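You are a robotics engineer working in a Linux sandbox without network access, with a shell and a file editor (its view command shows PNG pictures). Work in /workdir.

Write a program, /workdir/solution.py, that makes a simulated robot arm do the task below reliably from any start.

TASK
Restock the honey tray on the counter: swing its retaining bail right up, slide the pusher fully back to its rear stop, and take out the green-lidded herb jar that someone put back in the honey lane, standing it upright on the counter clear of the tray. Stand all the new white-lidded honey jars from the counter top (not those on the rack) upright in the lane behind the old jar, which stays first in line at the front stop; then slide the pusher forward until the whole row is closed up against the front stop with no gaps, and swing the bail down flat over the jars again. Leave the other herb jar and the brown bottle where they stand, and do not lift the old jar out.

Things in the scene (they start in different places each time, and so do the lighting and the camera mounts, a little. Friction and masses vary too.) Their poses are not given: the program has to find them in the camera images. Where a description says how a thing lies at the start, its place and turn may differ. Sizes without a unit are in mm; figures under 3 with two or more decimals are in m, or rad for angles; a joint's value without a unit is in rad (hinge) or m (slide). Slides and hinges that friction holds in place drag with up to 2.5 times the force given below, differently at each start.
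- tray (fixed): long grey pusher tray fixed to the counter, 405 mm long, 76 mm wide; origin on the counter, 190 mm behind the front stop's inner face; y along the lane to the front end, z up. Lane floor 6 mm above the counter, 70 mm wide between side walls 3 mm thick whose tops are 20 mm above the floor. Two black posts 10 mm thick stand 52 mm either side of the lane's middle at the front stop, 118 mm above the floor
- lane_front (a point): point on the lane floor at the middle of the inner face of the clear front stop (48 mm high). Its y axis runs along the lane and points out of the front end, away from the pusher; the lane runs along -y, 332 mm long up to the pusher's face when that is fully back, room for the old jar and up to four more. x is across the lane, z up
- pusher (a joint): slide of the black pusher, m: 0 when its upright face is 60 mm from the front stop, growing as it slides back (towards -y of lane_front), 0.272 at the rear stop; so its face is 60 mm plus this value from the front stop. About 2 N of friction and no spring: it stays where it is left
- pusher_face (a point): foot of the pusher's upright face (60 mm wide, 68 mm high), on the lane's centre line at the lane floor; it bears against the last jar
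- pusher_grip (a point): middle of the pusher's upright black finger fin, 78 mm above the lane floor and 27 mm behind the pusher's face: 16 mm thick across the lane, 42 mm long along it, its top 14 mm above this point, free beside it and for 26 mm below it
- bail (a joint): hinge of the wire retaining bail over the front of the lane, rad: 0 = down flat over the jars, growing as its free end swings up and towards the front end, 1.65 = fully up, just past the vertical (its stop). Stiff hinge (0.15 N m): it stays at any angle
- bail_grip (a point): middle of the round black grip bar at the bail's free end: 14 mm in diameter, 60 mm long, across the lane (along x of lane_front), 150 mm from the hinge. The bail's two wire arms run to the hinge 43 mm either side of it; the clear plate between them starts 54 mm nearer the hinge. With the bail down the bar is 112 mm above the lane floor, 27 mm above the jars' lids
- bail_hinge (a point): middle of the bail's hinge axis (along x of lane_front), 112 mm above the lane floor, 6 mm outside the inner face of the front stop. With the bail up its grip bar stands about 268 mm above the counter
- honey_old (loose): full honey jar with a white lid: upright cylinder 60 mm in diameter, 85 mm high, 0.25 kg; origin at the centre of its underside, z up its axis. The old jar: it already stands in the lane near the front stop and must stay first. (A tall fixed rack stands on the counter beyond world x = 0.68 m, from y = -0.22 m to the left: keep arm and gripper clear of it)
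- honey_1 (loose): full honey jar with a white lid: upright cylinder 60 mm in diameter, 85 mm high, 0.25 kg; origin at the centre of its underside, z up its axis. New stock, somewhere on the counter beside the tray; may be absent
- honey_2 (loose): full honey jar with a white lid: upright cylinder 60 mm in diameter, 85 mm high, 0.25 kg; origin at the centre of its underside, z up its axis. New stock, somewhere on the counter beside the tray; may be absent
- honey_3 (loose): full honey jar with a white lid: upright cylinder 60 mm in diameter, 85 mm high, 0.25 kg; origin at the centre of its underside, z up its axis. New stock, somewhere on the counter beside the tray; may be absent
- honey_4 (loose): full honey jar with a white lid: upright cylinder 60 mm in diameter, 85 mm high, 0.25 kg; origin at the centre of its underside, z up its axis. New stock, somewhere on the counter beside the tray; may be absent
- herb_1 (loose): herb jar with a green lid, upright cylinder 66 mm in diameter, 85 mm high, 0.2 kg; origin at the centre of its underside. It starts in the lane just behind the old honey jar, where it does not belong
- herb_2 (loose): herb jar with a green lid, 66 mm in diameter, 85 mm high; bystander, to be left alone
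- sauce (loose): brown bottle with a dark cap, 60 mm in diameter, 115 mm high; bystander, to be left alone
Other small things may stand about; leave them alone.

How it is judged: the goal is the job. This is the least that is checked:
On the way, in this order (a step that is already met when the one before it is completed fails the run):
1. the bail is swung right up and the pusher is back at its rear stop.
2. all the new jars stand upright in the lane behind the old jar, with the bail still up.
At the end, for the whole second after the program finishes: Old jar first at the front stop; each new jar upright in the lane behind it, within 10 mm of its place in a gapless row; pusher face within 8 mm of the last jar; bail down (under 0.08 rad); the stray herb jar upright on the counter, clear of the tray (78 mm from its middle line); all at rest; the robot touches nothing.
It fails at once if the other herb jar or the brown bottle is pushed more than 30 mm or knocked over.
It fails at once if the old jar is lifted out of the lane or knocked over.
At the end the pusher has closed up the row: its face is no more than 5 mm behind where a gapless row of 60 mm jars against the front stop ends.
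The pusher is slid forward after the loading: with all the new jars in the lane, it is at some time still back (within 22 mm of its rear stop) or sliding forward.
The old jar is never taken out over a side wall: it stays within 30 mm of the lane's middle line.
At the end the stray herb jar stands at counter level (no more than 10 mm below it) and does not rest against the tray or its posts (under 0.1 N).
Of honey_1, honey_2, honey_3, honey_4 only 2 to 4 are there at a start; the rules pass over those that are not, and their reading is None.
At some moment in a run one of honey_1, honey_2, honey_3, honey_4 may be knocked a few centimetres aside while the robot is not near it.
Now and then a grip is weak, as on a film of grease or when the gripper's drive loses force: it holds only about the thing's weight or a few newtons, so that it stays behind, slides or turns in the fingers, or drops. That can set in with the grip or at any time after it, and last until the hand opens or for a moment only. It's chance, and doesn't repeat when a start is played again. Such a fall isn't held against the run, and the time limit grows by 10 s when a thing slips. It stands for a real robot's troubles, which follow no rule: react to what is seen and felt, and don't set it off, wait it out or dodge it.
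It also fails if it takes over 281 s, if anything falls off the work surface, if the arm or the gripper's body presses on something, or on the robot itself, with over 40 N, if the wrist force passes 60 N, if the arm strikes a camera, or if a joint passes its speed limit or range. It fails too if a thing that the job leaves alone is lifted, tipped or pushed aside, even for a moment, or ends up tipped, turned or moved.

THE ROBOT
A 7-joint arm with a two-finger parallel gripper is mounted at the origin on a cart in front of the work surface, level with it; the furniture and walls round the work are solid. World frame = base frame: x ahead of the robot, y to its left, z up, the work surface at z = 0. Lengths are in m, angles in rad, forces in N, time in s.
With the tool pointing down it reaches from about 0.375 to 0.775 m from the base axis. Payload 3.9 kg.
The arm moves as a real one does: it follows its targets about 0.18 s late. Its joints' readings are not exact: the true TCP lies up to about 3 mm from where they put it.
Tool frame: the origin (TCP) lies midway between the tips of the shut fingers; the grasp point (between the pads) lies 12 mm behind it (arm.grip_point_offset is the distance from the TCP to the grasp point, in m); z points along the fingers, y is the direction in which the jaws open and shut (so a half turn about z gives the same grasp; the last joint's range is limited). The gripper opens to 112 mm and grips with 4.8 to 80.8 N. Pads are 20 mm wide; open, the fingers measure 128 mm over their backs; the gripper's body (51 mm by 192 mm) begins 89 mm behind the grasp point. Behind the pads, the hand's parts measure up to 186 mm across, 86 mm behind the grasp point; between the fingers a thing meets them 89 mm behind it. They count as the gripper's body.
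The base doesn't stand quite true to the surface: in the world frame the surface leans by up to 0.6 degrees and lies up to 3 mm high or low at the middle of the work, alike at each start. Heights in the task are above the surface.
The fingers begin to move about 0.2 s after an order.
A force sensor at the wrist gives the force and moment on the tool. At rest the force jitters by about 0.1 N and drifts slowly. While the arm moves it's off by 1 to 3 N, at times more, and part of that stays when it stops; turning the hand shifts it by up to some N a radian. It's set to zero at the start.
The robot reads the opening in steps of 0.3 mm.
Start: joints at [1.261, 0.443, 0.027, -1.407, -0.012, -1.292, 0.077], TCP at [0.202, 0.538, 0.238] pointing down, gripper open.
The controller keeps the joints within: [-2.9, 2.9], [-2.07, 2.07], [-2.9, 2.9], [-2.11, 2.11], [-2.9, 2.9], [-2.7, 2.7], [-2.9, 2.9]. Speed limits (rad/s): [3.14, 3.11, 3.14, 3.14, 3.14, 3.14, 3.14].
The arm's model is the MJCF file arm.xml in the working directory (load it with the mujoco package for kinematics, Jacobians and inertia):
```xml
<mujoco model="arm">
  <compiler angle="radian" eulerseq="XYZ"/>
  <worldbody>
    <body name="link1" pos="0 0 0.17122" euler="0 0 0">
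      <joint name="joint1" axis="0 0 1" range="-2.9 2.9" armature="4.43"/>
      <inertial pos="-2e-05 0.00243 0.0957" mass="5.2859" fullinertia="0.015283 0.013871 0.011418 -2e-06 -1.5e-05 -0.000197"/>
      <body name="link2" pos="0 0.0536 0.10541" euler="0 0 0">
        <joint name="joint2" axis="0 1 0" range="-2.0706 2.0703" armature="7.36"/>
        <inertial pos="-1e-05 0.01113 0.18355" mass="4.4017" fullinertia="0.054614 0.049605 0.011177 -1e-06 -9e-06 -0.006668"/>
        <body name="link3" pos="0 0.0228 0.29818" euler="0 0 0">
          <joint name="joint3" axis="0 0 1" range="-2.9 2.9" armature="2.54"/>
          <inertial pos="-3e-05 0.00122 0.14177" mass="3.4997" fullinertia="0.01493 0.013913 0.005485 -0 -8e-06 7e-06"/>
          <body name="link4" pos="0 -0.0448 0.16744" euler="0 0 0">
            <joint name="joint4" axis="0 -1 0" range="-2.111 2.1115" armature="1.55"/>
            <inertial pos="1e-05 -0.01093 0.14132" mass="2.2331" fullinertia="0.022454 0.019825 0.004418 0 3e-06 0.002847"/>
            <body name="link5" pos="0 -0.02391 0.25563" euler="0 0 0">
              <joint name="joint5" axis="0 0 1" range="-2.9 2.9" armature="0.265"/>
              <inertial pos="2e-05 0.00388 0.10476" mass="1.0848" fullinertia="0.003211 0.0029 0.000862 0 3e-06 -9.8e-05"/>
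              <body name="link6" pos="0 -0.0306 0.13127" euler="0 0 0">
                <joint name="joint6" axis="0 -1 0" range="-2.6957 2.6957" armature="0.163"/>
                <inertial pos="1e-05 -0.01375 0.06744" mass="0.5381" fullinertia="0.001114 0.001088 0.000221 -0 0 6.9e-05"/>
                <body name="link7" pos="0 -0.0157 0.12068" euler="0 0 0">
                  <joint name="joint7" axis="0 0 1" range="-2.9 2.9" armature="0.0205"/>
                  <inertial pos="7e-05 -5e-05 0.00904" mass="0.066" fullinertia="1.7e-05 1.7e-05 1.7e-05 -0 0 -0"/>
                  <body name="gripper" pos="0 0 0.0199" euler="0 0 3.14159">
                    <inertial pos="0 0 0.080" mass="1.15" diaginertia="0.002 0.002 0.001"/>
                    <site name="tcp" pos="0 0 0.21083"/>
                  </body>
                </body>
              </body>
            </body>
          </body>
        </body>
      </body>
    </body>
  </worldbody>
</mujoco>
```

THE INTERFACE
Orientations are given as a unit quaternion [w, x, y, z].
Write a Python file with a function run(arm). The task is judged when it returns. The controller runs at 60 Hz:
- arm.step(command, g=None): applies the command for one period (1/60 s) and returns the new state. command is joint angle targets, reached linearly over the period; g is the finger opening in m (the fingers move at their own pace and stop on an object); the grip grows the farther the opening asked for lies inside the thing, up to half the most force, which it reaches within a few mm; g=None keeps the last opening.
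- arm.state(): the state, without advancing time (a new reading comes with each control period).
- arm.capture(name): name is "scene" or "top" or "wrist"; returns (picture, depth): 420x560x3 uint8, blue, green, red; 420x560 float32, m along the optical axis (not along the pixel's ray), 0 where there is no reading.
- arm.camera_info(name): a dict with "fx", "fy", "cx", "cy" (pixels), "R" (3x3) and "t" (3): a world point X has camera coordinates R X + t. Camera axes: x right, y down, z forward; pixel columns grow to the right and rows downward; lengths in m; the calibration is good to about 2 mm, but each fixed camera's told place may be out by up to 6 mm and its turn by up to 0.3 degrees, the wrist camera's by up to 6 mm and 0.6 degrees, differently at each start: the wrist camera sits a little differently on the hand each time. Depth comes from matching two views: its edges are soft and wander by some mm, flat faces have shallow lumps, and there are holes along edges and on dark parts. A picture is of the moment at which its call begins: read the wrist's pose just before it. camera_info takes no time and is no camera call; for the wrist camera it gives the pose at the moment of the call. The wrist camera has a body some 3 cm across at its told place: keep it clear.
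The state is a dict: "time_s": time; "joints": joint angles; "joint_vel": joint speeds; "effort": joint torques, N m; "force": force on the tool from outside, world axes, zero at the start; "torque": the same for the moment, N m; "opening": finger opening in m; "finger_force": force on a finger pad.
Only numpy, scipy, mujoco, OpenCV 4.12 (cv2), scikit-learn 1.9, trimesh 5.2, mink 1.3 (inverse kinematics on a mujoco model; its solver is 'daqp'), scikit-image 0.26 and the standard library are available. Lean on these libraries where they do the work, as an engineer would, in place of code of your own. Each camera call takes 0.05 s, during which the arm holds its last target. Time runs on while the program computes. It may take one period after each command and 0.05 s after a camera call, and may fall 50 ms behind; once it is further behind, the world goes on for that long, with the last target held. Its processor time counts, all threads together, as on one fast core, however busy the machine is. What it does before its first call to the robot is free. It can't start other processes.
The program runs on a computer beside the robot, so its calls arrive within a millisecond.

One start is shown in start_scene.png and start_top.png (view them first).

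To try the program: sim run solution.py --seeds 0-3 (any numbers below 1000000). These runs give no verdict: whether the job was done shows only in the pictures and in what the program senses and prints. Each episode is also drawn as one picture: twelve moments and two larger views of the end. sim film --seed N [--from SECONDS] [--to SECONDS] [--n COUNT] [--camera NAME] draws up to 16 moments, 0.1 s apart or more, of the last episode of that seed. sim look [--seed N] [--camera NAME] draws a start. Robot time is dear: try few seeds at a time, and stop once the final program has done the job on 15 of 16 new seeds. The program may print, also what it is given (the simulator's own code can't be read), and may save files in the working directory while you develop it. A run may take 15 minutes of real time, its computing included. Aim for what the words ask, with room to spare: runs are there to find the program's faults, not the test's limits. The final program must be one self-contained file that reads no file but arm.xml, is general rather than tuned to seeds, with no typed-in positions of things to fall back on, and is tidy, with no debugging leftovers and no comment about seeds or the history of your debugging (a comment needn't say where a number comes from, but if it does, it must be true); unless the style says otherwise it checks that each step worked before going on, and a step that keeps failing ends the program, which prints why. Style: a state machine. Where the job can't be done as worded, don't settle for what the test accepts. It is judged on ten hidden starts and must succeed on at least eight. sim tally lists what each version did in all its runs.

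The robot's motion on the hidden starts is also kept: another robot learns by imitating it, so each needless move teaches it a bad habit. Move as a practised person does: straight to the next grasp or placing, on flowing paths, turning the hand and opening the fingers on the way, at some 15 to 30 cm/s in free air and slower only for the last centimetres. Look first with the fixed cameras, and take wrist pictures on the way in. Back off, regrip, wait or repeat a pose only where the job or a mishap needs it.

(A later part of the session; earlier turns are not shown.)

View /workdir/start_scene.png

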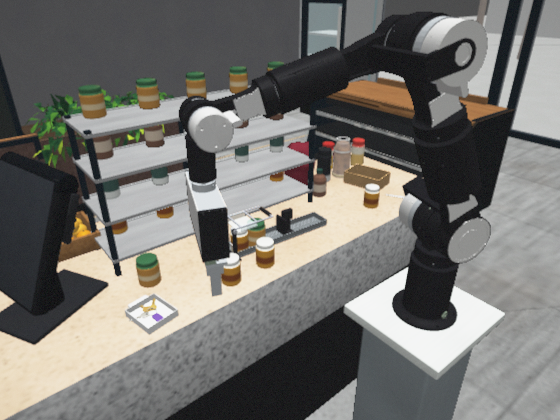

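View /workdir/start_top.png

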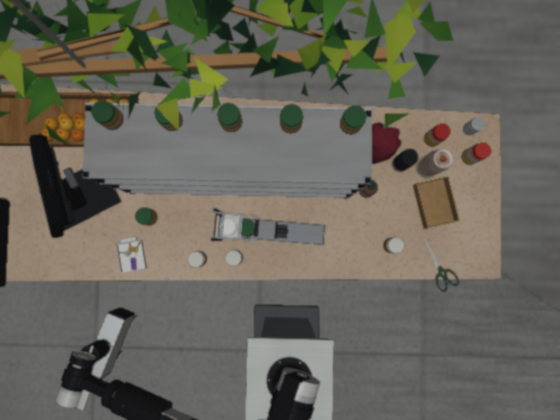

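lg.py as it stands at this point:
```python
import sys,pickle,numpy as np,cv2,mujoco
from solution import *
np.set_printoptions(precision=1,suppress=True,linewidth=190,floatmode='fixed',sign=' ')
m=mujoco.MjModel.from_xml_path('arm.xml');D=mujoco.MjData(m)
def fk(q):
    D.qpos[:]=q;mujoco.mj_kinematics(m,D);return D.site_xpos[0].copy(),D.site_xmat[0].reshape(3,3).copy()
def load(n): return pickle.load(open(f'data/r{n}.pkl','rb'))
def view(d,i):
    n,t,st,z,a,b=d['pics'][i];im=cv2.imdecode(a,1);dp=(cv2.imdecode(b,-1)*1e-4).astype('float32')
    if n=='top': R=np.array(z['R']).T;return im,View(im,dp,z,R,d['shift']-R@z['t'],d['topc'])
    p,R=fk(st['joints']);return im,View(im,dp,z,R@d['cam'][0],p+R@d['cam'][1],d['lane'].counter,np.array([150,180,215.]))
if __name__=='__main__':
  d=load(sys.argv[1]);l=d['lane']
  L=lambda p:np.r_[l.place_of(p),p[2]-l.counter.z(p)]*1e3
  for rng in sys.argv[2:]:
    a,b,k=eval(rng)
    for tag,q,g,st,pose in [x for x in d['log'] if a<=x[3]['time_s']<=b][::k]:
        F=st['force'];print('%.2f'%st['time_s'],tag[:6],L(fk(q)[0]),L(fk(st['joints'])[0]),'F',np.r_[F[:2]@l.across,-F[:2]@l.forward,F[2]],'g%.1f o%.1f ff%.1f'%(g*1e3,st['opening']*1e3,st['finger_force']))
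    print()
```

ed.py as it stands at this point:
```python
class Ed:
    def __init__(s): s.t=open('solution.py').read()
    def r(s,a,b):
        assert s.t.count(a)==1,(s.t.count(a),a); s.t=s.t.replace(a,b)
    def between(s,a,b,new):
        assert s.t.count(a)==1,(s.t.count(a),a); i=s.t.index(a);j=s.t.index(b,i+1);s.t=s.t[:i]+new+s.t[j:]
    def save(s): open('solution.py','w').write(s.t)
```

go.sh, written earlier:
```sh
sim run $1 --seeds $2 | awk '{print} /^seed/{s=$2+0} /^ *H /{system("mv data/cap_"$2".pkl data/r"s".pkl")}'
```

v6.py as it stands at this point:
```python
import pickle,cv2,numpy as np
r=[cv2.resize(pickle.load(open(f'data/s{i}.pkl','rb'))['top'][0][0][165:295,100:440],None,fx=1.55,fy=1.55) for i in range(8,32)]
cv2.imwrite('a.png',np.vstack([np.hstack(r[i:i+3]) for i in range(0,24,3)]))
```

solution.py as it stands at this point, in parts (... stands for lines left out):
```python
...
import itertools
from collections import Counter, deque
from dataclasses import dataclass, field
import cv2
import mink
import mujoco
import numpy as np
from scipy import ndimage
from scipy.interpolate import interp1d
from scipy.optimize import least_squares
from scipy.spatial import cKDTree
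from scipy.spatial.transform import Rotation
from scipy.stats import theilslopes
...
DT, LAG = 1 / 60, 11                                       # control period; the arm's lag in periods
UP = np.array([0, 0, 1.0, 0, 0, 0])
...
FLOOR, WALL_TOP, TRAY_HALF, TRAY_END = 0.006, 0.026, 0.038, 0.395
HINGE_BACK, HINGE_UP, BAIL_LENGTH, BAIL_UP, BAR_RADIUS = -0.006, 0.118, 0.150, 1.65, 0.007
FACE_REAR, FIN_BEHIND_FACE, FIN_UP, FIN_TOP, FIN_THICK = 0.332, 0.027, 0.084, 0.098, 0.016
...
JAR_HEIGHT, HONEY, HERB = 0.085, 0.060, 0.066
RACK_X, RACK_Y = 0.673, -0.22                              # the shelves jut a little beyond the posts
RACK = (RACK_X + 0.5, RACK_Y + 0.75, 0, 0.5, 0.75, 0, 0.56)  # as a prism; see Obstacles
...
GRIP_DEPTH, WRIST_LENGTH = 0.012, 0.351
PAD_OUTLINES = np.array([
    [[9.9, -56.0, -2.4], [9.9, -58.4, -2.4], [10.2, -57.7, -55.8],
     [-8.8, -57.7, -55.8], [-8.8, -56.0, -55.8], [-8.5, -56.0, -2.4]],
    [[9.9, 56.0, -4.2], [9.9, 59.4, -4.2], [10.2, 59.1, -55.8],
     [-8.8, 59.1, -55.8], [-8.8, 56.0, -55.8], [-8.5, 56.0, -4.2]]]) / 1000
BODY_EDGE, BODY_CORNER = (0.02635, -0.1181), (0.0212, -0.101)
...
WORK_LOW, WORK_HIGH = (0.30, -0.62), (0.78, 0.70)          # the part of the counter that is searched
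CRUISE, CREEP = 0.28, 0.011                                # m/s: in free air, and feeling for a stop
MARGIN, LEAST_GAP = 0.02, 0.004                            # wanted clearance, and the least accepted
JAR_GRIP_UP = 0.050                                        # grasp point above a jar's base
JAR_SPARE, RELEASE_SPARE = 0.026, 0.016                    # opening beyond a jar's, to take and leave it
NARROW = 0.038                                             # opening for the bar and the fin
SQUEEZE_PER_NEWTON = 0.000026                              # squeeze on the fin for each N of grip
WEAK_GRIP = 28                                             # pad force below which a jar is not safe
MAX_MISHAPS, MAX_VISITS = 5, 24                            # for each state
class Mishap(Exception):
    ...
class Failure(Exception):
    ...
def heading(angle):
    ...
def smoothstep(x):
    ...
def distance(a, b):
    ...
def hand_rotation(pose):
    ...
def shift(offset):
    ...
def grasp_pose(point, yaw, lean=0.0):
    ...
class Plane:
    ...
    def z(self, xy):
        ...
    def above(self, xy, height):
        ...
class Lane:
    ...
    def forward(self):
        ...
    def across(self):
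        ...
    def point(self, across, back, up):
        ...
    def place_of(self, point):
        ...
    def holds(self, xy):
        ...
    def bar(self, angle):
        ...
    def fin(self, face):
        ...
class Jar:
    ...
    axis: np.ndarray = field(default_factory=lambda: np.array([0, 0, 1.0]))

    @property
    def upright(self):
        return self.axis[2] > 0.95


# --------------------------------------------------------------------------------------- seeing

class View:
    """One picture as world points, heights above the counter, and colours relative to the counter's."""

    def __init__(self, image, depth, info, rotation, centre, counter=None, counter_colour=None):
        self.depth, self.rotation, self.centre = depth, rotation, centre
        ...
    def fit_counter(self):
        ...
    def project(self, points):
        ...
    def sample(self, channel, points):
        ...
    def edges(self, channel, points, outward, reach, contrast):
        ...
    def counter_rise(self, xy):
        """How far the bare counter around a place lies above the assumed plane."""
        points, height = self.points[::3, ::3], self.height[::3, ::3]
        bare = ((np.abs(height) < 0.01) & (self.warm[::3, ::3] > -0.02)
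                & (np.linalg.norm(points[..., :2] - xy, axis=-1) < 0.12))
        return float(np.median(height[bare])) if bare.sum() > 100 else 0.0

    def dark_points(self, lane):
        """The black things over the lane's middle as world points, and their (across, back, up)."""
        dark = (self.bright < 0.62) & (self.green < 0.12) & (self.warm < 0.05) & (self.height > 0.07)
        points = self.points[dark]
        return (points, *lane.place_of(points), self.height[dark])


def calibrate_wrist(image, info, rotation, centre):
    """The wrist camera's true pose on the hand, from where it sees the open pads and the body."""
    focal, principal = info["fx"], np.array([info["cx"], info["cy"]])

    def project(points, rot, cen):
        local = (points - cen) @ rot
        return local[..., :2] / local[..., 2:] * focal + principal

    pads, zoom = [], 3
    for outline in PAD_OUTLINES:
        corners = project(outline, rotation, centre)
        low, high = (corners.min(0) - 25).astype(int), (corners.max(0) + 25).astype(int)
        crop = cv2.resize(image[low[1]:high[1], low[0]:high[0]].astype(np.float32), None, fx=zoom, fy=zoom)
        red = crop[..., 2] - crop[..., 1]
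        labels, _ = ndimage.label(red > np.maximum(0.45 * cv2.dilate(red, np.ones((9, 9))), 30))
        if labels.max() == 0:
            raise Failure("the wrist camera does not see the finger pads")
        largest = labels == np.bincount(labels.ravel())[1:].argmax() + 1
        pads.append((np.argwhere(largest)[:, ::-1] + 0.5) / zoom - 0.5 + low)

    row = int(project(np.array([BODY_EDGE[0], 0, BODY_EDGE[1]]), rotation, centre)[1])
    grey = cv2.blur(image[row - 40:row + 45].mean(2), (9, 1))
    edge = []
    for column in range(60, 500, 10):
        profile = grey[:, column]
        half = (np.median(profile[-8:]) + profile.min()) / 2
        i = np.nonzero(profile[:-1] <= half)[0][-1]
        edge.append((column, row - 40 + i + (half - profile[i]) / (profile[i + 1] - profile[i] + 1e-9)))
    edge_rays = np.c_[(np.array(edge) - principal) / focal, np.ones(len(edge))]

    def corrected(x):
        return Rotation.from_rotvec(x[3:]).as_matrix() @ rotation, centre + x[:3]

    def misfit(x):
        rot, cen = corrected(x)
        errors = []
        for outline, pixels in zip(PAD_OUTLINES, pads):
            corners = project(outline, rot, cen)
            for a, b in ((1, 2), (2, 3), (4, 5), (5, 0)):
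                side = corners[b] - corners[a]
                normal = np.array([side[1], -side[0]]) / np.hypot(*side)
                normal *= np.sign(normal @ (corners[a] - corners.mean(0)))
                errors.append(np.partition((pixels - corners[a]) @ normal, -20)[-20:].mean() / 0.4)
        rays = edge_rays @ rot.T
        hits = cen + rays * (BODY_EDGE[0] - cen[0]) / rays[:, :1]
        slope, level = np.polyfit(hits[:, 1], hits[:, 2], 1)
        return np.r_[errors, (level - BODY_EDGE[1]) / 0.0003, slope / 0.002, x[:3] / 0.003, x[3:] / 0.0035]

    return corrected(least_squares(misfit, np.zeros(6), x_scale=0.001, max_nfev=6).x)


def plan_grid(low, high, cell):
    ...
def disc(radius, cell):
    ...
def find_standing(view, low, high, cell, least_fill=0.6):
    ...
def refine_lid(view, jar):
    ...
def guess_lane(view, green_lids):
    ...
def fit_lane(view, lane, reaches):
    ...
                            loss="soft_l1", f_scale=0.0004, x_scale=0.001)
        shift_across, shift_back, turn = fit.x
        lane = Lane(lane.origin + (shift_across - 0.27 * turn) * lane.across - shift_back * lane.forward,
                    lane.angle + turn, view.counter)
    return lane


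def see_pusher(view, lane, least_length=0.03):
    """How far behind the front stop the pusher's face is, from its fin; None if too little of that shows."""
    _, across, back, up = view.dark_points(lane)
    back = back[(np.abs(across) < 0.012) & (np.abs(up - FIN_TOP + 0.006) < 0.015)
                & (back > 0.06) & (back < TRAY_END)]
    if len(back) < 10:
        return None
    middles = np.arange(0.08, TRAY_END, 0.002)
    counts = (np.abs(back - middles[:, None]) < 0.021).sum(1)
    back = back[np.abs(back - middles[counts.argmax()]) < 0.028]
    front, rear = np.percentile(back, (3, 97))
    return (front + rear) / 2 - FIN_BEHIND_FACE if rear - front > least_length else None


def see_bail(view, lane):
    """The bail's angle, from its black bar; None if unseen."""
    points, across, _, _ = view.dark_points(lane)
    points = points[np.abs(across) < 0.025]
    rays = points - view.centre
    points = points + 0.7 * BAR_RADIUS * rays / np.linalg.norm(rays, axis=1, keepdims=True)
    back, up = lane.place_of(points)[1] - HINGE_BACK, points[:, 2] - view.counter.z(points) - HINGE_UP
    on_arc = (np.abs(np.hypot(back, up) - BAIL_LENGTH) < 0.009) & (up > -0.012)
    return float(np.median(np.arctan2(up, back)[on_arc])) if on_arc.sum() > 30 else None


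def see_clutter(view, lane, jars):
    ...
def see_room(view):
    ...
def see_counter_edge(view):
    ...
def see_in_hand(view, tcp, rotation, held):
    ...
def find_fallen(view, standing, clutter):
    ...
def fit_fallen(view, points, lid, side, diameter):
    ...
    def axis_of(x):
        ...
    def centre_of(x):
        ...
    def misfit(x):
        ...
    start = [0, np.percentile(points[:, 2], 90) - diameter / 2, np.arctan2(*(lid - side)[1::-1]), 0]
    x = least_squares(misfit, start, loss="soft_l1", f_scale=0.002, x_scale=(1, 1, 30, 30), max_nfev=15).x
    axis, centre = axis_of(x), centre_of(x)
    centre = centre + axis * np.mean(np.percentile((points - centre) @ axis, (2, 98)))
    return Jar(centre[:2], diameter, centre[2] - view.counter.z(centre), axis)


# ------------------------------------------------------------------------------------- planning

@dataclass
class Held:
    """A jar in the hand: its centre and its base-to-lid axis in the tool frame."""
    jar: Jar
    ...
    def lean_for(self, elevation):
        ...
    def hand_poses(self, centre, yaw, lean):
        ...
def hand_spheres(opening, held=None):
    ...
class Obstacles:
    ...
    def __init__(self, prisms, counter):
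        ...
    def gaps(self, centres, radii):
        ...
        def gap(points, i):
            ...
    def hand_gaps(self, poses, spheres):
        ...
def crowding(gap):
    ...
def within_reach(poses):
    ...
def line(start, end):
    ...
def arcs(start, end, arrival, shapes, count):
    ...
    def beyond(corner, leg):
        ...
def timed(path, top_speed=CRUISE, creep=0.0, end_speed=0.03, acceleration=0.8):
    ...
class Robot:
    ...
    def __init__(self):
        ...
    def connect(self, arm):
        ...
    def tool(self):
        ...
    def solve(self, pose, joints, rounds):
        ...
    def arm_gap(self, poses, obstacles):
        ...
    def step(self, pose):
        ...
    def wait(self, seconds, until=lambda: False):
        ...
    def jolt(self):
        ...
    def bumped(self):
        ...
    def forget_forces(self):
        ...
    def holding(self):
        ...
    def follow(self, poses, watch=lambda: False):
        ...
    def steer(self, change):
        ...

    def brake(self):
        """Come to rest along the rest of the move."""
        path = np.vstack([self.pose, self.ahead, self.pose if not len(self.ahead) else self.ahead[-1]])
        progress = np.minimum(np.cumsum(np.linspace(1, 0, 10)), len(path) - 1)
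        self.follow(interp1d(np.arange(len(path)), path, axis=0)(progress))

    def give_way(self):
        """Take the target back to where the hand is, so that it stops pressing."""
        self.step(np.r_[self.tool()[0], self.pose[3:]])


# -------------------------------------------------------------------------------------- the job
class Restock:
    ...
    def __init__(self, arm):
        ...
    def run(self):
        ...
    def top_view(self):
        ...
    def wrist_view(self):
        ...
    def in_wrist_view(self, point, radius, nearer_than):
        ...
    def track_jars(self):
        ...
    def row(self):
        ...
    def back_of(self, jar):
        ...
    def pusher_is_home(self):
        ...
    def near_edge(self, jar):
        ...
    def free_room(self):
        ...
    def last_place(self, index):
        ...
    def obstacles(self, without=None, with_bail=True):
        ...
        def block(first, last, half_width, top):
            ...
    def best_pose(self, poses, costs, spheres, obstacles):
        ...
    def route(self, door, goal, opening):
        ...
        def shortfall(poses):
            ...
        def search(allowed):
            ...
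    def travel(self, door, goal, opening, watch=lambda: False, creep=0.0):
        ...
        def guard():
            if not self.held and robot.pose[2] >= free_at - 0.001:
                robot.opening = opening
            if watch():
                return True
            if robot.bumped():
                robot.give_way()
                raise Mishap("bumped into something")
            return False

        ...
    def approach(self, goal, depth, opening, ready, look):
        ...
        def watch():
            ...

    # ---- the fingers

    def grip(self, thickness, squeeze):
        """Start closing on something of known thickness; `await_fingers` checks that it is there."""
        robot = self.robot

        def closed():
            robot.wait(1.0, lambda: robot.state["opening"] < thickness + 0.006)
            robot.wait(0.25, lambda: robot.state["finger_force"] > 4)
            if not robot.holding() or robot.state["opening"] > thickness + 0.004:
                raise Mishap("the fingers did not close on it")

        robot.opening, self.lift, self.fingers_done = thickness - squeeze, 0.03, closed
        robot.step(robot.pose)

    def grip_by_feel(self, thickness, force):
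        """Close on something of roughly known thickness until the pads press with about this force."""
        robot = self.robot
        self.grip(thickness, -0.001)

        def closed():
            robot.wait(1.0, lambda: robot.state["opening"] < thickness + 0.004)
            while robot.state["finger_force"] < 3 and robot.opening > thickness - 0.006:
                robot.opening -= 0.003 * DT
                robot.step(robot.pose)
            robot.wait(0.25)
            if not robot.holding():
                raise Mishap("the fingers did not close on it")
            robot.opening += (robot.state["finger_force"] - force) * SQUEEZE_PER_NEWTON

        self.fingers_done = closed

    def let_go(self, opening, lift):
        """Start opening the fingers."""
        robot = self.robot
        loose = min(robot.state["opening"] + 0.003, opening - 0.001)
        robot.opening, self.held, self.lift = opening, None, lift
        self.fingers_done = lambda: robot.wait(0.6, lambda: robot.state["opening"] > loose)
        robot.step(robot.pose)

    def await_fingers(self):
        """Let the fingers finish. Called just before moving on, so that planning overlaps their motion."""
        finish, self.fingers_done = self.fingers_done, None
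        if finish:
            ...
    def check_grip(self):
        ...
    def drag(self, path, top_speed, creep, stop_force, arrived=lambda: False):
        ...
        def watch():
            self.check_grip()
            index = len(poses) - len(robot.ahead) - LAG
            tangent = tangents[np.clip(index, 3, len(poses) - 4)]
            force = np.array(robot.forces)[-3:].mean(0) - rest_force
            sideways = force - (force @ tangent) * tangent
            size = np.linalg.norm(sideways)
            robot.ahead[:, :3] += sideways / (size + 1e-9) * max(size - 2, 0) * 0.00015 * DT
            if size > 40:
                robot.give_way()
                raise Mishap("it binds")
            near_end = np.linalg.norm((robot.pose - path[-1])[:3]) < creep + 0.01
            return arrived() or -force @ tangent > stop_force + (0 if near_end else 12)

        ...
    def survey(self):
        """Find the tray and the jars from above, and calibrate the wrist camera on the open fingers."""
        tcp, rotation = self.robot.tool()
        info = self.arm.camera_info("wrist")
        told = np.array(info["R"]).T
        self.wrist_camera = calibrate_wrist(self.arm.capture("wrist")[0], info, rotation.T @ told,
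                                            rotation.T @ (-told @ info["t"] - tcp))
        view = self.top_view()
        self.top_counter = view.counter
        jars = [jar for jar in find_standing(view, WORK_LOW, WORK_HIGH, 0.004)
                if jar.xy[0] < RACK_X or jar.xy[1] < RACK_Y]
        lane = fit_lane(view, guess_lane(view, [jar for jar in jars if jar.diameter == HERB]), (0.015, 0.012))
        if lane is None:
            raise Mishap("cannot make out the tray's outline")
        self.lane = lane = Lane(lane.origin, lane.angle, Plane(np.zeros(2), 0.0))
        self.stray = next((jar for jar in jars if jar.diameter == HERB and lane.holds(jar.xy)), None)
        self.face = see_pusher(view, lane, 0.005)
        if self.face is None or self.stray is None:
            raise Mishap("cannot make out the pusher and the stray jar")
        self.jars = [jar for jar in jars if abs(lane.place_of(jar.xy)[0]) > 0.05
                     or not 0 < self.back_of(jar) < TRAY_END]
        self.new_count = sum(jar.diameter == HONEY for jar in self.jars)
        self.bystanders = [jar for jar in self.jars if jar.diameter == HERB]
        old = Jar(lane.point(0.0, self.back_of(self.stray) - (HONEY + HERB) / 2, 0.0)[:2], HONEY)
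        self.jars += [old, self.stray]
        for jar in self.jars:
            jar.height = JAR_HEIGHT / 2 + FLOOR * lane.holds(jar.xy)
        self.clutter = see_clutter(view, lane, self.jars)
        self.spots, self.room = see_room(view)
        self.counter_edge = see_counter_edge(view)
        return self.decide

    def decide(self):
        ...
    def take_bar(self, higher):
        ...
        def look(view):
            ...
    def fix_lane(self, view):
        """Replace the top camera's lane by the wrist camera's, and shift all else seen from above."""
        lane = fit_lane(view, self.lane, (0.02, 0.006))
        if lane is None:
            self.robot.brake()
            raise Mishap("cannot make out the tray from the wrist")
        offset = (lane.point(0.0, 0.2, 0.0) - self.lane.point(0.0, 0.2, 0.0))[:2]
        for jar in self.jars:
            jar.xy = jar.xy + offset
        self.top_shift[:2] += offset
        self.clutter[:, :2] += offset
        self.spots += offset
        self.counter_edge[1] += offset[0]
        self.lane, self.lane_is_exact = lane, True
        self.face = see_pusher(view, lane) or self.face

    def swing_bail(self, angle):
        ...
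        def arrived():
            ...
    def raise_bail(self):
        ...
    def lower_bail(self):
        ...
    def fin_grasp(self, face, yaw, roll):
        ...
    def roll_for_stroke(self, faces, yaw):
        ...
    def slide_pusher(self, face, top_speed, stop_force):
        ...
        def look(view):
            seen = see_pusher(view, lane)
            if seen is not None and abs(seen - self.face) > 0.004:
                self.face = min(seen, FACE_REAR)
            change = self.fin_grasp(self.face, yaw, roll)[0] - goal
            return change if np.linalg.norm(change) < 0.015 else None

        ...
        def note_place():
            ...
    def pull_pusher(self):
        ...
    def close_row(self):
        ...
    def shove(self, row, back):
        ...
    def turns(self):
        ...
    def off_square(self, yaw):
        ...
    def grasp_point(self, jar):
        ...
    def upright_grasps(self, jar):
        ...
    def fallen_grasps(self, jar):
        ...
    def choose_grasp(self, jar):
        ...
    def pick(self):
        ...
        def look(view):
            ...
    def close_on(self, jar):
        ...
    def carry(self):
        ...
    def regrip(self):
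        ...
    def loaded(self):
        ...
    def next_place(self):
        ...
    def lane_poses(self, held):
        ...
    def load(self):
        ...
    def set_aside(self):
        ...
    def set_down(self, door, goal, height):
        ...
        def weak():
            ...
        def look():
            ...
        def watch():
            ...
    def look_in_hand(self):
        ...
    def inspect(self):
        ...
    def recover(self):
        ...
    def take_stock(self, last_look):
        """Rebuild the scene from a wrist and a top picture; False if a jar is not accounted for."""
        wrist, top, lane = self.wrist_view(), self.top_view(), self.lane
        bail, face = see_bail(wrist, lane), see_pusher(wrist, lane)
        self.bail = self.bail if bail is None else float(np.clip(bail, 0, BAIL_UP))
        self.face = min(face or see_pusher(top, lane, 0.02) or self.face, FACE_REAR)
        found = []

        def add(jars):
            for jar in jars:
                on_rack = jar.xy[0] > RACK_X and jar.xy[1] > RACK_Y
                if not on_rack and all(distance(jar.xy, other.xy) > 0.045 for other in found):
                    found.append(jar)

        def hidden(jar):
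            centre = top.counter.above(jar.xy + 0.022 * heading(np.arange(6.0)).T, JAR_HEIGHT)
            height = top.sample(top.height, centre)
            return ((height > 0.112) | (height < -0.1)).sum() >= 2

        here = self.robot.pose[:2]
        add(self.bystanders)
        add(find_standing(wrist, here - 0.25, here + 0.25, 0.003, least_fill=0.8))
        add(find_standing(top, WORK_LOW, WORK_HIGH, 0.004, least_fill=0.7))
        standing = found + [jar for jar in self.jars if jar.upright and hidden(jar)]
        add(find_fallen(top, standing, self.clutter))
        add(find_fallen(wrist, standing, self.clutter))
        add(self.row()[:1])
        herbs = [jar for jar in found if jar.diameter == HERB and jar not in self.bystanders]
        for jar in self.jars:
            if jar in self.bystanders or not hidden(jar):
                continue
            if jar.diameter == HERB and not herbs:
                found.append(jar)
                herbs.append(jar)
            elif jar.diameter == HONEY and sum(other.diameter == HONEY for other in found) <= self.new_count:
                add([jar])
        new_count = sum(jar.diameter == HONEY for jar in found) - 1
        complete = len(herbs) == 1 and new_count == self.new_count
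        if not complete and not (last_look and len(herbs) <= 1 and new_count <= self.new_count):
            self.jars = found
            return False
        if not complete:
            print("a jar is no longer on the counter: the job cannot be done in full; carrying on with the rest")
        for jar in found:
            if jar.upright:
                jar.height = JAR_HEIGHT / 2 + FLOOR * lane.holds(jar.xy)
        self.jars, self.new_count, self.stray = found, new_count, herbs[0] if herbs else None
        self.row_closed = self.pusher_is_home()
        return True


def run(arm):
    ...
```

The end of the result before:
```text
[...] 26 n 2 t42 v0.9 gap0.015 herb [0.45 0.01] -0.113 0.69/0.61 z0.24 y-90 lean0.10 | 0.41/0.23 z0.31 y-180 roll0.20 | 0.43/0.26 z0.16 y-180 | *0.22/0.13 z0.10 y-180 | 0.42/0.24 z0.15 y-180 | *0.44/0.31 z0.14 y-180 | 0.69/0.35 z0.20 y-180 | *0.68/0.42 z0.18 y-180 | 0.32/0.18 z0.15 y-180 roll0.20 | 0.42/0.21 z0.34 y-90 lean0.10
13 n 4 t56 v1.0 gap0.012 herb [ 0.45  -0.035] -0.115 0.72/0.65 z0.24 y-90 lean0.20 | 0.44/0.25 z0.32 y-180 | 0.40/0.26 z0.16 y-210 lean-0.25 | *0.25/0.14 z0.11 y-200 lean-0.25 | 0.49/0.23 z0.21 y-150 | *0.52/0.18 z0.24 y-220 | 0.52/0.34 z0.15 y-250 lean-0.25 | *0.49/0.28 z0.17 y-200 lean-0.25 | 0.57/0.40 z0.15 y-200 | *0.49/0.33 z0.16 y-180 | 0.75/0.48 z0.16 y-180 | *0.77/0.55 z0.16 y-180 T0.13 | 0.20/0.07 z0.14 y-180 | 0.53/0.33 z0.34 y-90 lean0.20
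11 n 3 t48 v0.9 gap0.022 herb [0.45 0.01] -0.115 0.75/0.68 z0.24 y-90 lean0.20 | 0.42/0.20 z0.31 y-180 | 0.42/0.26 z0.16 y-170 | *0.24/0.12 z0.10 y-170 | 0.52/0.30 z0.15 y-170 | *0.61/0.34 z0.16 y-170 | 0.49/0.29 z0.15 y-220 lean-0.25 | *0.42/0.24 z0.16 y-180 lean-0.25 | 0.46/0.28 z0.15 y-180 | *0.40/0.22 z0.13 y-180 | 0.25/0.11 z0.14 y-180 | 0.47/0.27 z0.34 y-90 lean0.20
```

```bash
cd /workdir; for k in 0 1 2; do (timeout 900 python3 -u t2.py "range($k,80,3)" > o$k.txt 2>&1 &) ; done; sleep 100; while pgrep -f t2.py >/dev/null; do sleep 3; done; cat o?.txt | grep -v "^[0-9]* n" ; cat o?.txt | grep "^[0-9]* n" | sort -n | awk '{printf "%s:n%s %s %s %s | ",$1,$3,$4,$5,$6}'; echo; grep -oh "T0\.[2-9][0-9]*\|T[1-9][0-9.]*" o?.txt | sort | uniq -c; sh go.sh dev.py 50,60
```

```text
Traceback (most recent call last):
  File "/workdir/t2.py", line 33, in <module>
    r.survey();P0=r.obstacles().prisms
    ~~~~~~~~^^
  File "/workdir/solution.py", line 1145, in survey
    raise Mishap("cannot make out the pusher and the stray jar")
solution.Mishap: cannot make out the pusher and the stray jar
0:n4 t54 v1.1 gap0.039 | 1:n4 t53 v1.0 gap0.040 | 2:n4 t54 v1.5 gap0.032 | 3:n4 t56 v0.8 gap0.040 | 4:n3 t49 v1.6 gap0.040 | 5:n3 t49 v1.0 gap0.040 | 6:n3 t51 v2.0 gap0.039 | 7:n4 t54 v0.9 gap0.037 | 8:n4 t57 v1.4 gap0.040 | 9:n3 t51 v2.3 gap0.019 | 10:n4 t57 v2.3 gap0.034 | 11:n3 t48 v0.9 gap0.022 | 12:n2 t43 v1.9 gap0.028 | 13:n4 t56 v1.0 gap0.012 | 14:n4 t59 v1.3 gap0.040 | 15:n4 t54 v1.0 gap0.036 | 16:n4 t56 v1.1 gap0.040 | 17:n4 t56 v1.1 gap0.032 | 18:n4 t55 v1.0 gap0.040 | 19:n2 t42 v1.3 gap0.037 | 20:n3 t48 v1.8 gap0.040 | 21:n3 t49 v0.9 gap0.040 | 22:n4 t58 v2.4 gap0.040 | 23:n4 t54 v1.3 gap0.035 | 24:n2 t43 v1.4 gap0.040 | 25:n2 t43 v1.4 gap0.040 | 26:n2 t42 v0.9 gap0.015 | 27:n4 t56 v1.1 gap0.040 | 28:n4 t57 v1.0 gap0.040 | 29:n2 t44 v1.5 gap0.040 | 30:n4 t56 v1.0 gap0.037 | 31:n2 t44 v1.4 gap0.040 | 32:n2 t43 v0.9 gap0.040 | 33:n2 t44 v0.9 gap0.033 | 34:n4 t57 v1.1 gap0.036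 | 35:n3 t49 v0.9 gap0.017 | 36:n4 t57 v1.1 gap0.040 | 37:n3 t50 v1.3 gap0.040 | 38:n4 t59 v1.1 gap0.040 | 39:n2 t44 v1.1 gap0.040 | 40:n2 t43 v1.4 gap0.027 | 41:n2 t45 v1.6 gap0.019 | 42:n3 t52 v2.0 gap0.040 | 43:n4 t58 v2.0 gap0.016 | 44:n2 t43 v1.2 gap0.040 | 45:n2 t44 v1.0 gap0.012 | 46:n2 t43 v0.9 gap0.040 | 47:n4 t56 v1.9 gap0.036 | 48:n2 t44 v1.6 gap0.040 | 49:n4 t56 v1.2 gap0.039 | 50:n2 t42 v1.1 gap0.010 | 51:n2 t41 v0.9 gap0.027 | 52:n2 t44 v1.4 gap0.038 | 54:n3 t49 v1.7 gap0.040 | 55:n3 t50 v1.5 gap0.022 | 57:n4 t58 v1.3 gap0.040 | 58:n2 t44 v1.1 gap0.018 | 60:n3 t51 v1.9 gap0.013 | 61:n2 t44 v1.4 gap0.040 | 63:n4 t56 v1.4 gap0.040 | 64:n3 t51 v1.1 gap0.011 | 66:n2 t43 v1.0 gap0.031 | 67:n2 t45 v1.3 gap0.040 | 69:n4 t57 v2.2 gap0.040 | 70:n4 t57 v1.0 gap0.015 | 72:n4 t57 v1.5 gap0.040 | 73:n3 t51 v0.8 gap0.009 | 75:n4 t56 v1.3 gap0.040 | 76:n2 t43 v1.6 gap0.040 | 78:n3 t52 v1.1 gap0.017 | 79:n4 t56 v1.4 gap0.037 | 
      1 T0.20
      1 T0.21
seed 50: ran (47.02 s, 0.22 s of it while the program computed)
  peaks (forces smoothed over 0.04 s; joint_speed as a share of its limit): {'wrist_N': 31.43, 'joint_speed': 0.34}
  printed:
    done: bail at 0.013 rad, pusher face at 0.1784 m, 2 new jars
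    raise_bail 0.0-6.6 F30 corr[11.4  4.8 -1.7] stop1 x0.1 b-17.4 z252.6 | pull_pusher 6.6-13.4 F18 corr[0. 0. 0.] stop1 x2.9 b357.9 z81.0 | pick 13.4-16.1 F38 corr[-1.2  0.   0.4] | set_aside 16.1-18.7 F21 ff40.4 dz1.3 | pick 18.7-21.1 F22 corr[-0.8 -2.1  2.6] | load 21.1-24.3 F13 ff40.4 dz0.1 | pick 24.3-27.9 F12 corr[-2.1  0.1 -3.6] | load 27.9-32.2 F12 ff40.4 dz0.7 | close_row 32.2-38.3 F31 corr[0. 0. 0.] stop1 x2.6 b206.1 z79.0 | lower_bail 38.3-44.3 F17 corr[0. 0. 0.] stop1 x1.0 b144.2 z107.2 | inspect 44.3-45.5 F14
    H f3ed5e
seed 60: ran (57.36 s, 0.46 s of it while the program computed)
  peaks (forces smoothed over 0.04 s; joint_speed as a share of its limit): {'wrist_N': 30.55, 'joint_speed': 0.49}
  printed:
    14.1 s, pull_pusher: felt no stop for the pusher
    done: bail at 0.009 rad, pusher face at 0.2359 m, 3 new jars
    raise_bail 0.0-6.3 F27 corr[-5.2  2.6 -1.4] stop1 x1.9 b-17.7 z255.0 | pull_pusher 6.3-14.1 F15 corr[0. 0. 0.] stop0 x2.0 b369.5 z81.7 | recover 14.1-15.5 F8 | pick 15.5-17.9 F4 corr[-2.1 -1.7 -0.2] | set_aside 17.9-20.5 F22 ff40.4 dz0.6 | pick 20.5-23.5 F22 corr[-3.   1.  -0.8] | load 23.5-27.3 F13 ff40.4 dz0.0 | pick 27.3-31.0 F13 corr[-1.7 -0.  -2.1] | load 31.0-35.4 F12 ff40.4 dz0.3 | pick 35.4-39.1 F11 corr[ 1.7 -5.1  1.7] | load 39.1-42.7 F10 ff40.4 dz0.5 | close_row 42.7-48.2 F32 corr[0. 0. 0.] stop1 x1.7 b265.7 z78.5 | lower_bail 48.2-54.6 F17 corr[0. 0. 0.] stop1 x1.0 b143.9 z105.0 | inspect 54.6-55.8 F14
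    H 47f1aa
seed 50 drawn, picture: /workdir/pics/film_96_50.png
seed 60 drawn, picture: /workdir/pics/film_96_60.png
2 run
```

```bash
cd /workdir; python3 lg.py 60 9.6,14.2,9; python3 lg.py 50 12.9,14.2,3 | cut -c1-130; python3 - <<'E'
from lg import *
d=pickle.load(open('data/s53.pkl','rb'));(im,dp),z=d['top'];R=np.array(z['R']);v=View(im,dp,z,R.T,-R.T@z['t']);J=find_standing(v,WORK_LOW,WORK_HIGH,.004);l=fit_lane(v,guess_lane(v,[j for j in J if j.diameter==HERB]),(.015,.012))
p=l.point(0,np.arange(.15,.28,.005),.09);print(v.sample(v.height,p)*1e3,v.sample(v.bright,p)*100,v.sample(v.warm,p)*100,v.sample(v.green,p)*100)
E
```

```text
9.61 pull_p [   2.8  197.9   81.1] [   2.2  199.3   81.7] F [-0.4 -0.6 -0.2] g24.8 o37.8 ff0.0
9.76 pull_p [   2.8  197.9   81.1] [   2.7  198.3   81.5] F [-0.3 -0.3 -0.1] g24.8 o26.8 ff0.0
9.91 pull_p [   2.8  197.9   81.1] [   2.6  198.0   81.2] F [-4.1  1.6  1.4] g24.3 o25.1 ff1.8
10.06 pull_p [   2.8  197.9   81.1] [   2.5  198.0   81.1] F [-5.7  2.6  2.5] g23.9 o24.8 ff2.6
10.21 pull_p [   2.8  197.9   81.1] [   2.4  198.0   81.0] F [-8.0  2.9  2.8] g23.7 o24.1 ff3.7
10.36 pull_p [   2.8  197.9   81.1] [   2.3  198.0   80.9] F [-10.0   3.1   3.3] g23.7 o23.7 ff4.8
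10.51 pull_p [   2.6  199.6   81.1] [   2.3  198.0   80.9] F [-10.2   3.1   3.4] g23.6 o23.7 ff4.9
10.66 pull_p [   2.5  209.0   81.2] [   2.2  197.6   80.8] F [-10.2   2.5   5.1] g23.6 o23.7 ff4.9
10.81 pull_p [   2.3  227.5   81.3] [   2.2  202.9   80.8] F [-10.2  -6.2   7.0] g23.6 o23.7 ff4.7
10.96 pull_p [   2.1  251.2   81.4] [   2.2  219.3   80.8] F [-10.0  -6.4   6.2] g23.6 o23.7 ff4.8
11.11 pull_p [   1.9  275.2   81.6] [   2.3  241.9   80.9] F [-10.4  -5.7   6.9] g23.6 o23.7 ff5.0
11.26 pull_p [   1.8  299.2   81.7] [   2.3  265.7   81.0] F [-9.7 -5.7  7.1] g23.6 o23.7 ff5.0
11.41 pull_p [   1.6  322.7   81.8] [   2.3  289.7   81.1] F [-10.0  -5.4   7.4] g23.6 o23.7 ff5.1
11.56 pull_p [   1.4  340.0   82.0] [   2.3  312.9   81.2] F [-10.7  -5.3   7.1] g23.6 o23.7 ff5.1
11.71 pull_p [   1.2  349.8   82.1] [   2.3  331.2   81.3] F [-10.3  -5.3   6.5] g23.6 o23.7 ff4.7
11.86 pull_p [   1.0  355.2   82.2] [   2.2  342.3   81.4] F [-8.4 -5.2  4.7] g23.6 o23.7 ff4.1
12.01 pull_p [   0.9  358.2   82.3] [   2.2  348.6   81.5] F [-7.4 -5.0  3.7] g23.6 o23.7 ff3.6
12.16 pull_p [   0.8  360.0   82.4] [   2.1  352.0   81.5] F [-7.1 -5.0  2.6] g23.6 o23.7 ff3.2
12.31 pull_p [   0.7  361.6   82.4] [   2.1  354.0   81.6] F [-6.2 -5.3  1.7] g23.6 o23.7 ff2.9
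12.46 pull_p [   0.6  363.3   82.4] [   2.1  355.7   81.6] F [-5.4 -5.2  1.3] g23.6 o23.7 ff2.7
12.61 pull_p [   0.5  364.9   82.4] [   2.1  357.4   81.6] F [-5.4 -5.0  0.8] g23.6 o23.7 ff2.5
12.76 pull_p [   0.4  366.6   82.5] [   2.1  358.9   81.6] F [-4.4 -5.1 -0.1] g23.6 o23.7 ff2.2
12.91 pull_p [   0.4  368.2   82.5] [   2.1  360.6   81.6] F [-4.3 -5.0 -0.2] g23.6 o23.7 ff2.1
13.06 pull_p [   0.3  369.9   82.5] [   2.0  362.3   81.6] F [-4.3 -5.0 -0.2] g23.6 o23.7 ff2.1
13.21 pull_p [   0.3  371.5   82.5] [   2.0  364.0   81.6] F [-4.2 -5.2 -0.2] g23.6 o23.7 ff2.0
13.36 pull_p [   0.3  373.2   82.5] [   2.0  365.7   81.6] F [-4.5 -5.2 -0.2] g23.6 o23.7 ff2.0
13.51 pull_p [   0.2  374.4   82.5] [   2.0  367.4   81.7] F [-4.0 -4.9 -0.2] g23.6 o23.7 ff2.0
13.66 pull_p [   0.2  375.0   82.5] [   2.0  368.7   81.7] F [-4.2 -4.5 -0.4] g23.6 o23.7 ff1.9
13.81 pull_p [   0.1  375.0   82.5] [   2.0  369.4   81.7] F [-4.2 -4.5 -0.2] g23.6 o23.7 ff1.9
13.96 pull_p [   0.1  375.0   82.5] [   2.0  369.5   81.7] F [-3.9 -4.8 -0.3] g23.6 o23.7 ff1.8
14.11 recove [   2.0  369.5   81.7] [   2.0  369.5   81.7] F [-4.0 -4.9 -0.4] g38.0 o23.7 ff1.8

12.91 pull_p [   1.7  363.1   82.5] [   2.9  356.1   81.1] F [-0.9 -2.8  6.7] g21.7 o22.0 ff12.1
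12.96 pull_p [   1.7  363.6   82.6] [   2.9  356.7   81.1] F [-0.6 -3.0  6.4] g21.7 o22.0 ff12.1
13.01 pull_p [   1.6  364.2   82.6] [   2.9  357.2   81.1] F [-0.3 -2.7  6.2] g21.7 o22.0 ff12.0
13.06 pull_p [   1.6  364.7   82.6] [   2.9  357.7   81.1] F [-0.5 -2.7  6.0] g21.7 o22.0 ff12.0
13.11 pull_p [   1.6  365.3   82.7] [   2.9  357.8   81.0] F [-1.2 -4.1  8.0] g21.7 o22.0 ff12.1
13.16 pull_p [   1.6  365.8   82.7] [   2.9  357.8   81.0] F [-1.7 -5.4  8.7] g21.7 o22.0 ff12.1
13.21 pull_p [   1.6  366.4   82.8] [   2.9  357.8   81.0] F [-1.7 -6.6  9.2] g21.7 o22.0 ff12.0
13.26 pull_p [   1.6  366.9   82.8] [   2.9  357.8   81.0] F [-2.8 -7.2  9.8] g21.7 o22.0 ff12.1
13.31 pull_p [   1.6  367.5   82.9] [   2.9  357.9   81.0] F [-2.4 -8.6 10.6] g21.7 o22.0 ff12.1
13.36 pull_p [   1.6  368.0   82.9] [   2.9  357.9   81.0] F [-2.6 -9.6 11.0] g21.7 o22.0 ff12.1
13.41 pull_p [   2.9  357.9   81.0] [   2.9  357.9   81.0] F [ -3.0 -10.6  11.7] g21.7 o22.0 ff12.0
13.51 pick [   2.9  357.9   81.0] [   3.0  357.9   80.9] F [-4.5 -8.6 13.3] g38.0 o22.0 ff12.2
13.56 pick [   2.9  357.9   81.0] [   3.1  357.8   80.7] F [-11.0  -3.5  22.8] g38.0 o22.0 ff14.5
13.61 pick [   2.9  357.9   81.0] [   3.2  357.8   80.5] F [-16.4  -2.1  34.3] g38.0 o22.0 ff17.3
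13.66 pick [   2.9  357.9   81.0] [   3.5  357.5   79.8] F [ 0.7 -0.9 -0.5] g38.0 o24.8 ff0.0
13.71 pick [   2.9  357.9   81.1] [   3.6  357.1   79.3] F [ 1.1 -0.2 -0.5] g38.0 o29.6 ff0.0
13.76 pick [   2.9  357.9   81.9] [   3.5  356.6   79.0] F [ 0.8  0.0 -0.2] g38.0 o34.7 ff0.0
13.81 pick [   2.9  357.9   84.2] [   3.5  356.3   78.9] F [ 0.7 -0.1  0.1] g38.0 o36.8 ff0.0
13.86 pick [   2.9  357.9   88.5] [   3.6  356.1   78.9] F [ 0.7 -0.0  0.2] g38.0 o37.5 ff0.0
13.91 pick [   2.9  357.9   94.9] [   3.5  356.2   79.0] F [ 0.5 -0.4 -0.9] g38.0 o37.8 ff0.0
13.96 pick [   2.9  357.9  103.2] [   3.0  356.3   80.3] F [ 1.2  0.4 -0.8] g38.0 o37.8 ff0.0
14.01 pick [   2.9  357.9  113.1] [   1.4  355.2   83.2] F [ 0.5 -0.5 -1.5] g38.0 o37.8 ff0.0
14.06 pick [   1.9  356.4  123.0] [   0.6  354.6   88.9] F [-0.5  0.2 -0.7] g92.0 o37.8 ff0.0
14.11 pick [ -0.5 352.7 131.3] [   1.1  354.8   97.4] F [ 1.6  0.5 -1.3] g92.0 o37.8 ff0.0
14.16 pick [ -4.3 346.7 137.5] [   1.6  354.8  107.1] F [ 1.5  0.7 -0.2] g92.0 o37.8 ff0.0

[   76.5    36.6     6.1     5.1     6.6     9.8    13.8   -54.8  -495.0  -831.7 -1000.0 -1000.0 -1000.0 -1000.0  -600.0  -235.7 -1000.0 -1000.0    16.6     5.3     2.3     3.3     5.7
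    10.4    12.0     4.5    13.8] [ 50.8  78.2  84.4  84.5  84.5  84.6  83.9  75.5  47.3  24.2  25.1  25.4  25.5  25.3  25.7  26.4  30.3  55.4  81.0  84.8  85.1  85.1  85.2  85.4  85.2  85.3  85.8] [-9.3 -9.5 -9.5 -9.9 -9.6 -9.8 -9.6 -9.8 -9.5 -8.8 -9.6 -9.4 -9.6 -9.3 -9.5 -9.0 -9.8 -9.7 -9.5 -9.6 -9.5 -9.7 -9.6 -9.8 -9.7 -9.7 -9.5] [ 10.7  11.0  11.1  11.4  11.0  11.0  10.6  10.9   9.5   9.0   9.3   8.3  10.0   9.7   9.2  10.3  10.3  10.8  11.1  11.3  11.1  11.5  11.0  11.0  11.2  11.1  11.0]
```

```bash
cd /workdir; python3 - <<'E'
from ed import Ed
e=Ed()
e.between("    def dark_points(self, lane):","def calibrate_wrist",'''    def black(self):
        return (self.bright < 0.62) & (self.green < 0.16) & (self.warm < 0.05)


''')
e.between("def see_pusher(","    rays = points - view.centre",'''def see_pusher(view, lane):
    """How far behind the front stop the pusher's face is, from the top of its fin; None if unseen.

    Black without a depth reading may be the fin, and counts for less than black at the fin's height.
    """
    evidence = view.black() * ((np.abs(view.height - FIN_TOP + 0.006) < 0.015) + 0.6 * (view.depth <= 0))
    back = np.arange(0.08, TRAY_END + 0.02, 0.001)
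    strip = lane.point(np.array([[-0.003], [0], [0.003]]), back, FIN_TOP - 0.002)
    along = view.sample(evidence.astype(np.float32), strip).mean(0)
    score = np.convolve(np.nan_to_num(along), np.ones(43) / 43, "same")
    best = np.nonzero(score > score.max() - 0.015)[0]
    whole = not np.isnan(along[max(best[0] - 22, 0):best[-1] + 22]).any()
    return back[best].mean() - FIN_BEHIND_FACE if whole and score.max() > 0.45 else None


def see_bail(view, lane):
    """The bail's angle, from its black bar; None if unseen."""
    points = view.points[view.black() & (view.height > 0.1)]
    points = points[np.abs(lane.place_of(points)[0]) < 0.025]
''')
e.r("see_pusher(view, lane, 0.005)","see_pusher(view, lane)")
e.r("see_pusher(top, lane, 0.02)","see_pusher(top, lane)")
e.between("    def give_way(self):","# ------------------------------------------------------------------------------------",'''    def give_way(self, direction=None):
        """Take the target back to where the hand is, or only along one direction, so that it stops pressing."""
        lead = self.pose[:3] - self.tool()[0]
        self.step(self.pose - shift(lead if direction is None else (lead @ direction) * direction))


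''')
e.r("        robot.give_way()\n        return stopped","        robot.give_way(tangents[-4])\n        return stopped")
e.r('''        robot.give_way()
        before = held.centre
        if robot.pose[2] - goal[2] > 0.005:''','''        robot.give_way(UP[:3])
        before = held.centre
        if robot.pose[2] - goal[2] > 0.005:''')
e.between('''        def closed():
            robot.wait(1.0, lambda: robot.state["opening"] < thickness + 0.004)''',"        self.fingers_done = closed",'''        def closed():
            jaw, rest = hand_rotation(robot.pose)[:, 1], np.array(robot.forces)[-4:].mean(0)

            def one_sided():
                return (robot.state["force"] - rest) @ jaw

            def lesser_pad():
                return robot.state["finger_force"] - abs(one_sided()) / 2

            robot.wait(1.0, lambda: robot.state["opening"] < thickness + 0.004)
            while lesser_pad() < 2 and robot.opening > thickness - 0.004:
                robot.opening -= 0.003 * DT
                robot.step(robot.pose + shift(jaw * one_sided() * 0.0002 * DT))
            robot.wait(0.25)
            if not robot.holding():
                raise Mishap("the fingers did not close on it")
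            robot.opening += (lesser_pad() - force) * SQUEEZE_PER_NEWTON

''')
e.r("        self.grip(thickness, -0.001)","        self.grip(thickness, -0.0015)")
e.save()
E
python3 - <<'E'
from lg import *
for i in range(80):
    d=pickle.load(open(f'data/s{i}.pkl','rb'));(im,dp),z=d['top'];R=np.array(z['R']);v=View(im,dp,z,R.T,-R.T@z['t']);J=find_standing(v,WORK_LOW,WORK_HIGH,.004);l=fit_lane(v,guess_lane(v,[j for j in J if j.diameter==HERB]),(.015,.012))
    print(i,round((see_pusher(v,l) or 0)*1e3),end=' | ')
print()
for n in (0,1,2,9,13,25,50,60):
  d=load(n);print(n,end=': ')
  for i,p in enumerate(d['pics']):
    if p[0]=='wrist' and p[1] in('raise_bail','pull_pusher','close_row','lower_bail','inspect','recover'):
        im,v=view(d,i);b=see_bail(v,d['lane']);print(p[1][:5],round((see_pusher(v,d['lane']) or 0)*1e3,1),b and round(b,3),end=' | ')
  print()
E
```

```text
0 184 | 1 193 | 2 201 | 3 202 | 4 191 | 5 178 | 6 172 | 7 169 | 8 204 | 9 173 | 10 199 | 11 145 | 12 171 | 13 189 | 14 163 | 15 175 | 16 175 | 17 189 | 18 162 | 19 155 | 20 185 | 21 0 | 22 144 | 23 192 | 24 160 | 25 141 | 26 170 | 27 145 | 28 163 | 29 145 | 30 202 | 31 165 | 32 198 | 33 194 | 34 146 | 35 167 | 36 162 | 37 201 | 38 181 | 39 205 | 40 186 | 41 172 | 42 201 | 43 172 | 44 192 | 45 158 | 46 177 | 47 209 | 48 187 | 49 188 | 50 204 | 51 182 | 52 164 | 53 186 | 54 171 | 55 203 | 56 185 | 57 167 | 58 177 | 59 160 | 60 169 | 61 180 | 62 204 | 63 183 | 64 168 | 65 179 | 66 158 | 67 173 | 68 165 | 69 178 | 70 157 | 71 203 | 72 148 | 73 206 | 74 187 | 75 175 | 76 180 | 77 188 | 78 182 | 79 198 | 
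0: raise 181.5 0.009 | pull_ 185.5 None | close 333.5 None | lower 291.5 1.656 | inspe 294.5 0.013 | 
1: raise 185.5 0.014 | recov 0.0 None | lower 295.0 1.65 | inspe 297.0 0.013 | 
2: raise 199.5 0.007 | lower 293.0 1.65 | inspe 296.0 0.018 | 
9: raise 170.0 0.013 | pull_ 174.0 None | close 331.5 None | lower 233.5 1.644 | inspe 237.0 0.011 | 
13: raise 186.5 0.005 | pull_ 191.5 None | close 333.0 None | lower 292.0 1.649 | inspe 296.0 0.006 | 
25: raise 149.0 0.007 | pull_ 153.5 None | close 331.5 None | lower 173.5 1.647 | inspe 179.0 0.008 | 
50: raise 200.0 0.012 | pull_ 205.5 None | close 332.0 None | lower 174.0 1.637 | inspe 178.5 0.014 | 
60: raise 169.5 0.01 | pull_ 173.5 None | recov 339.5 None | close 330.0 None | lower 233.0 1.65 | inspe 237.0 0.009 |
```

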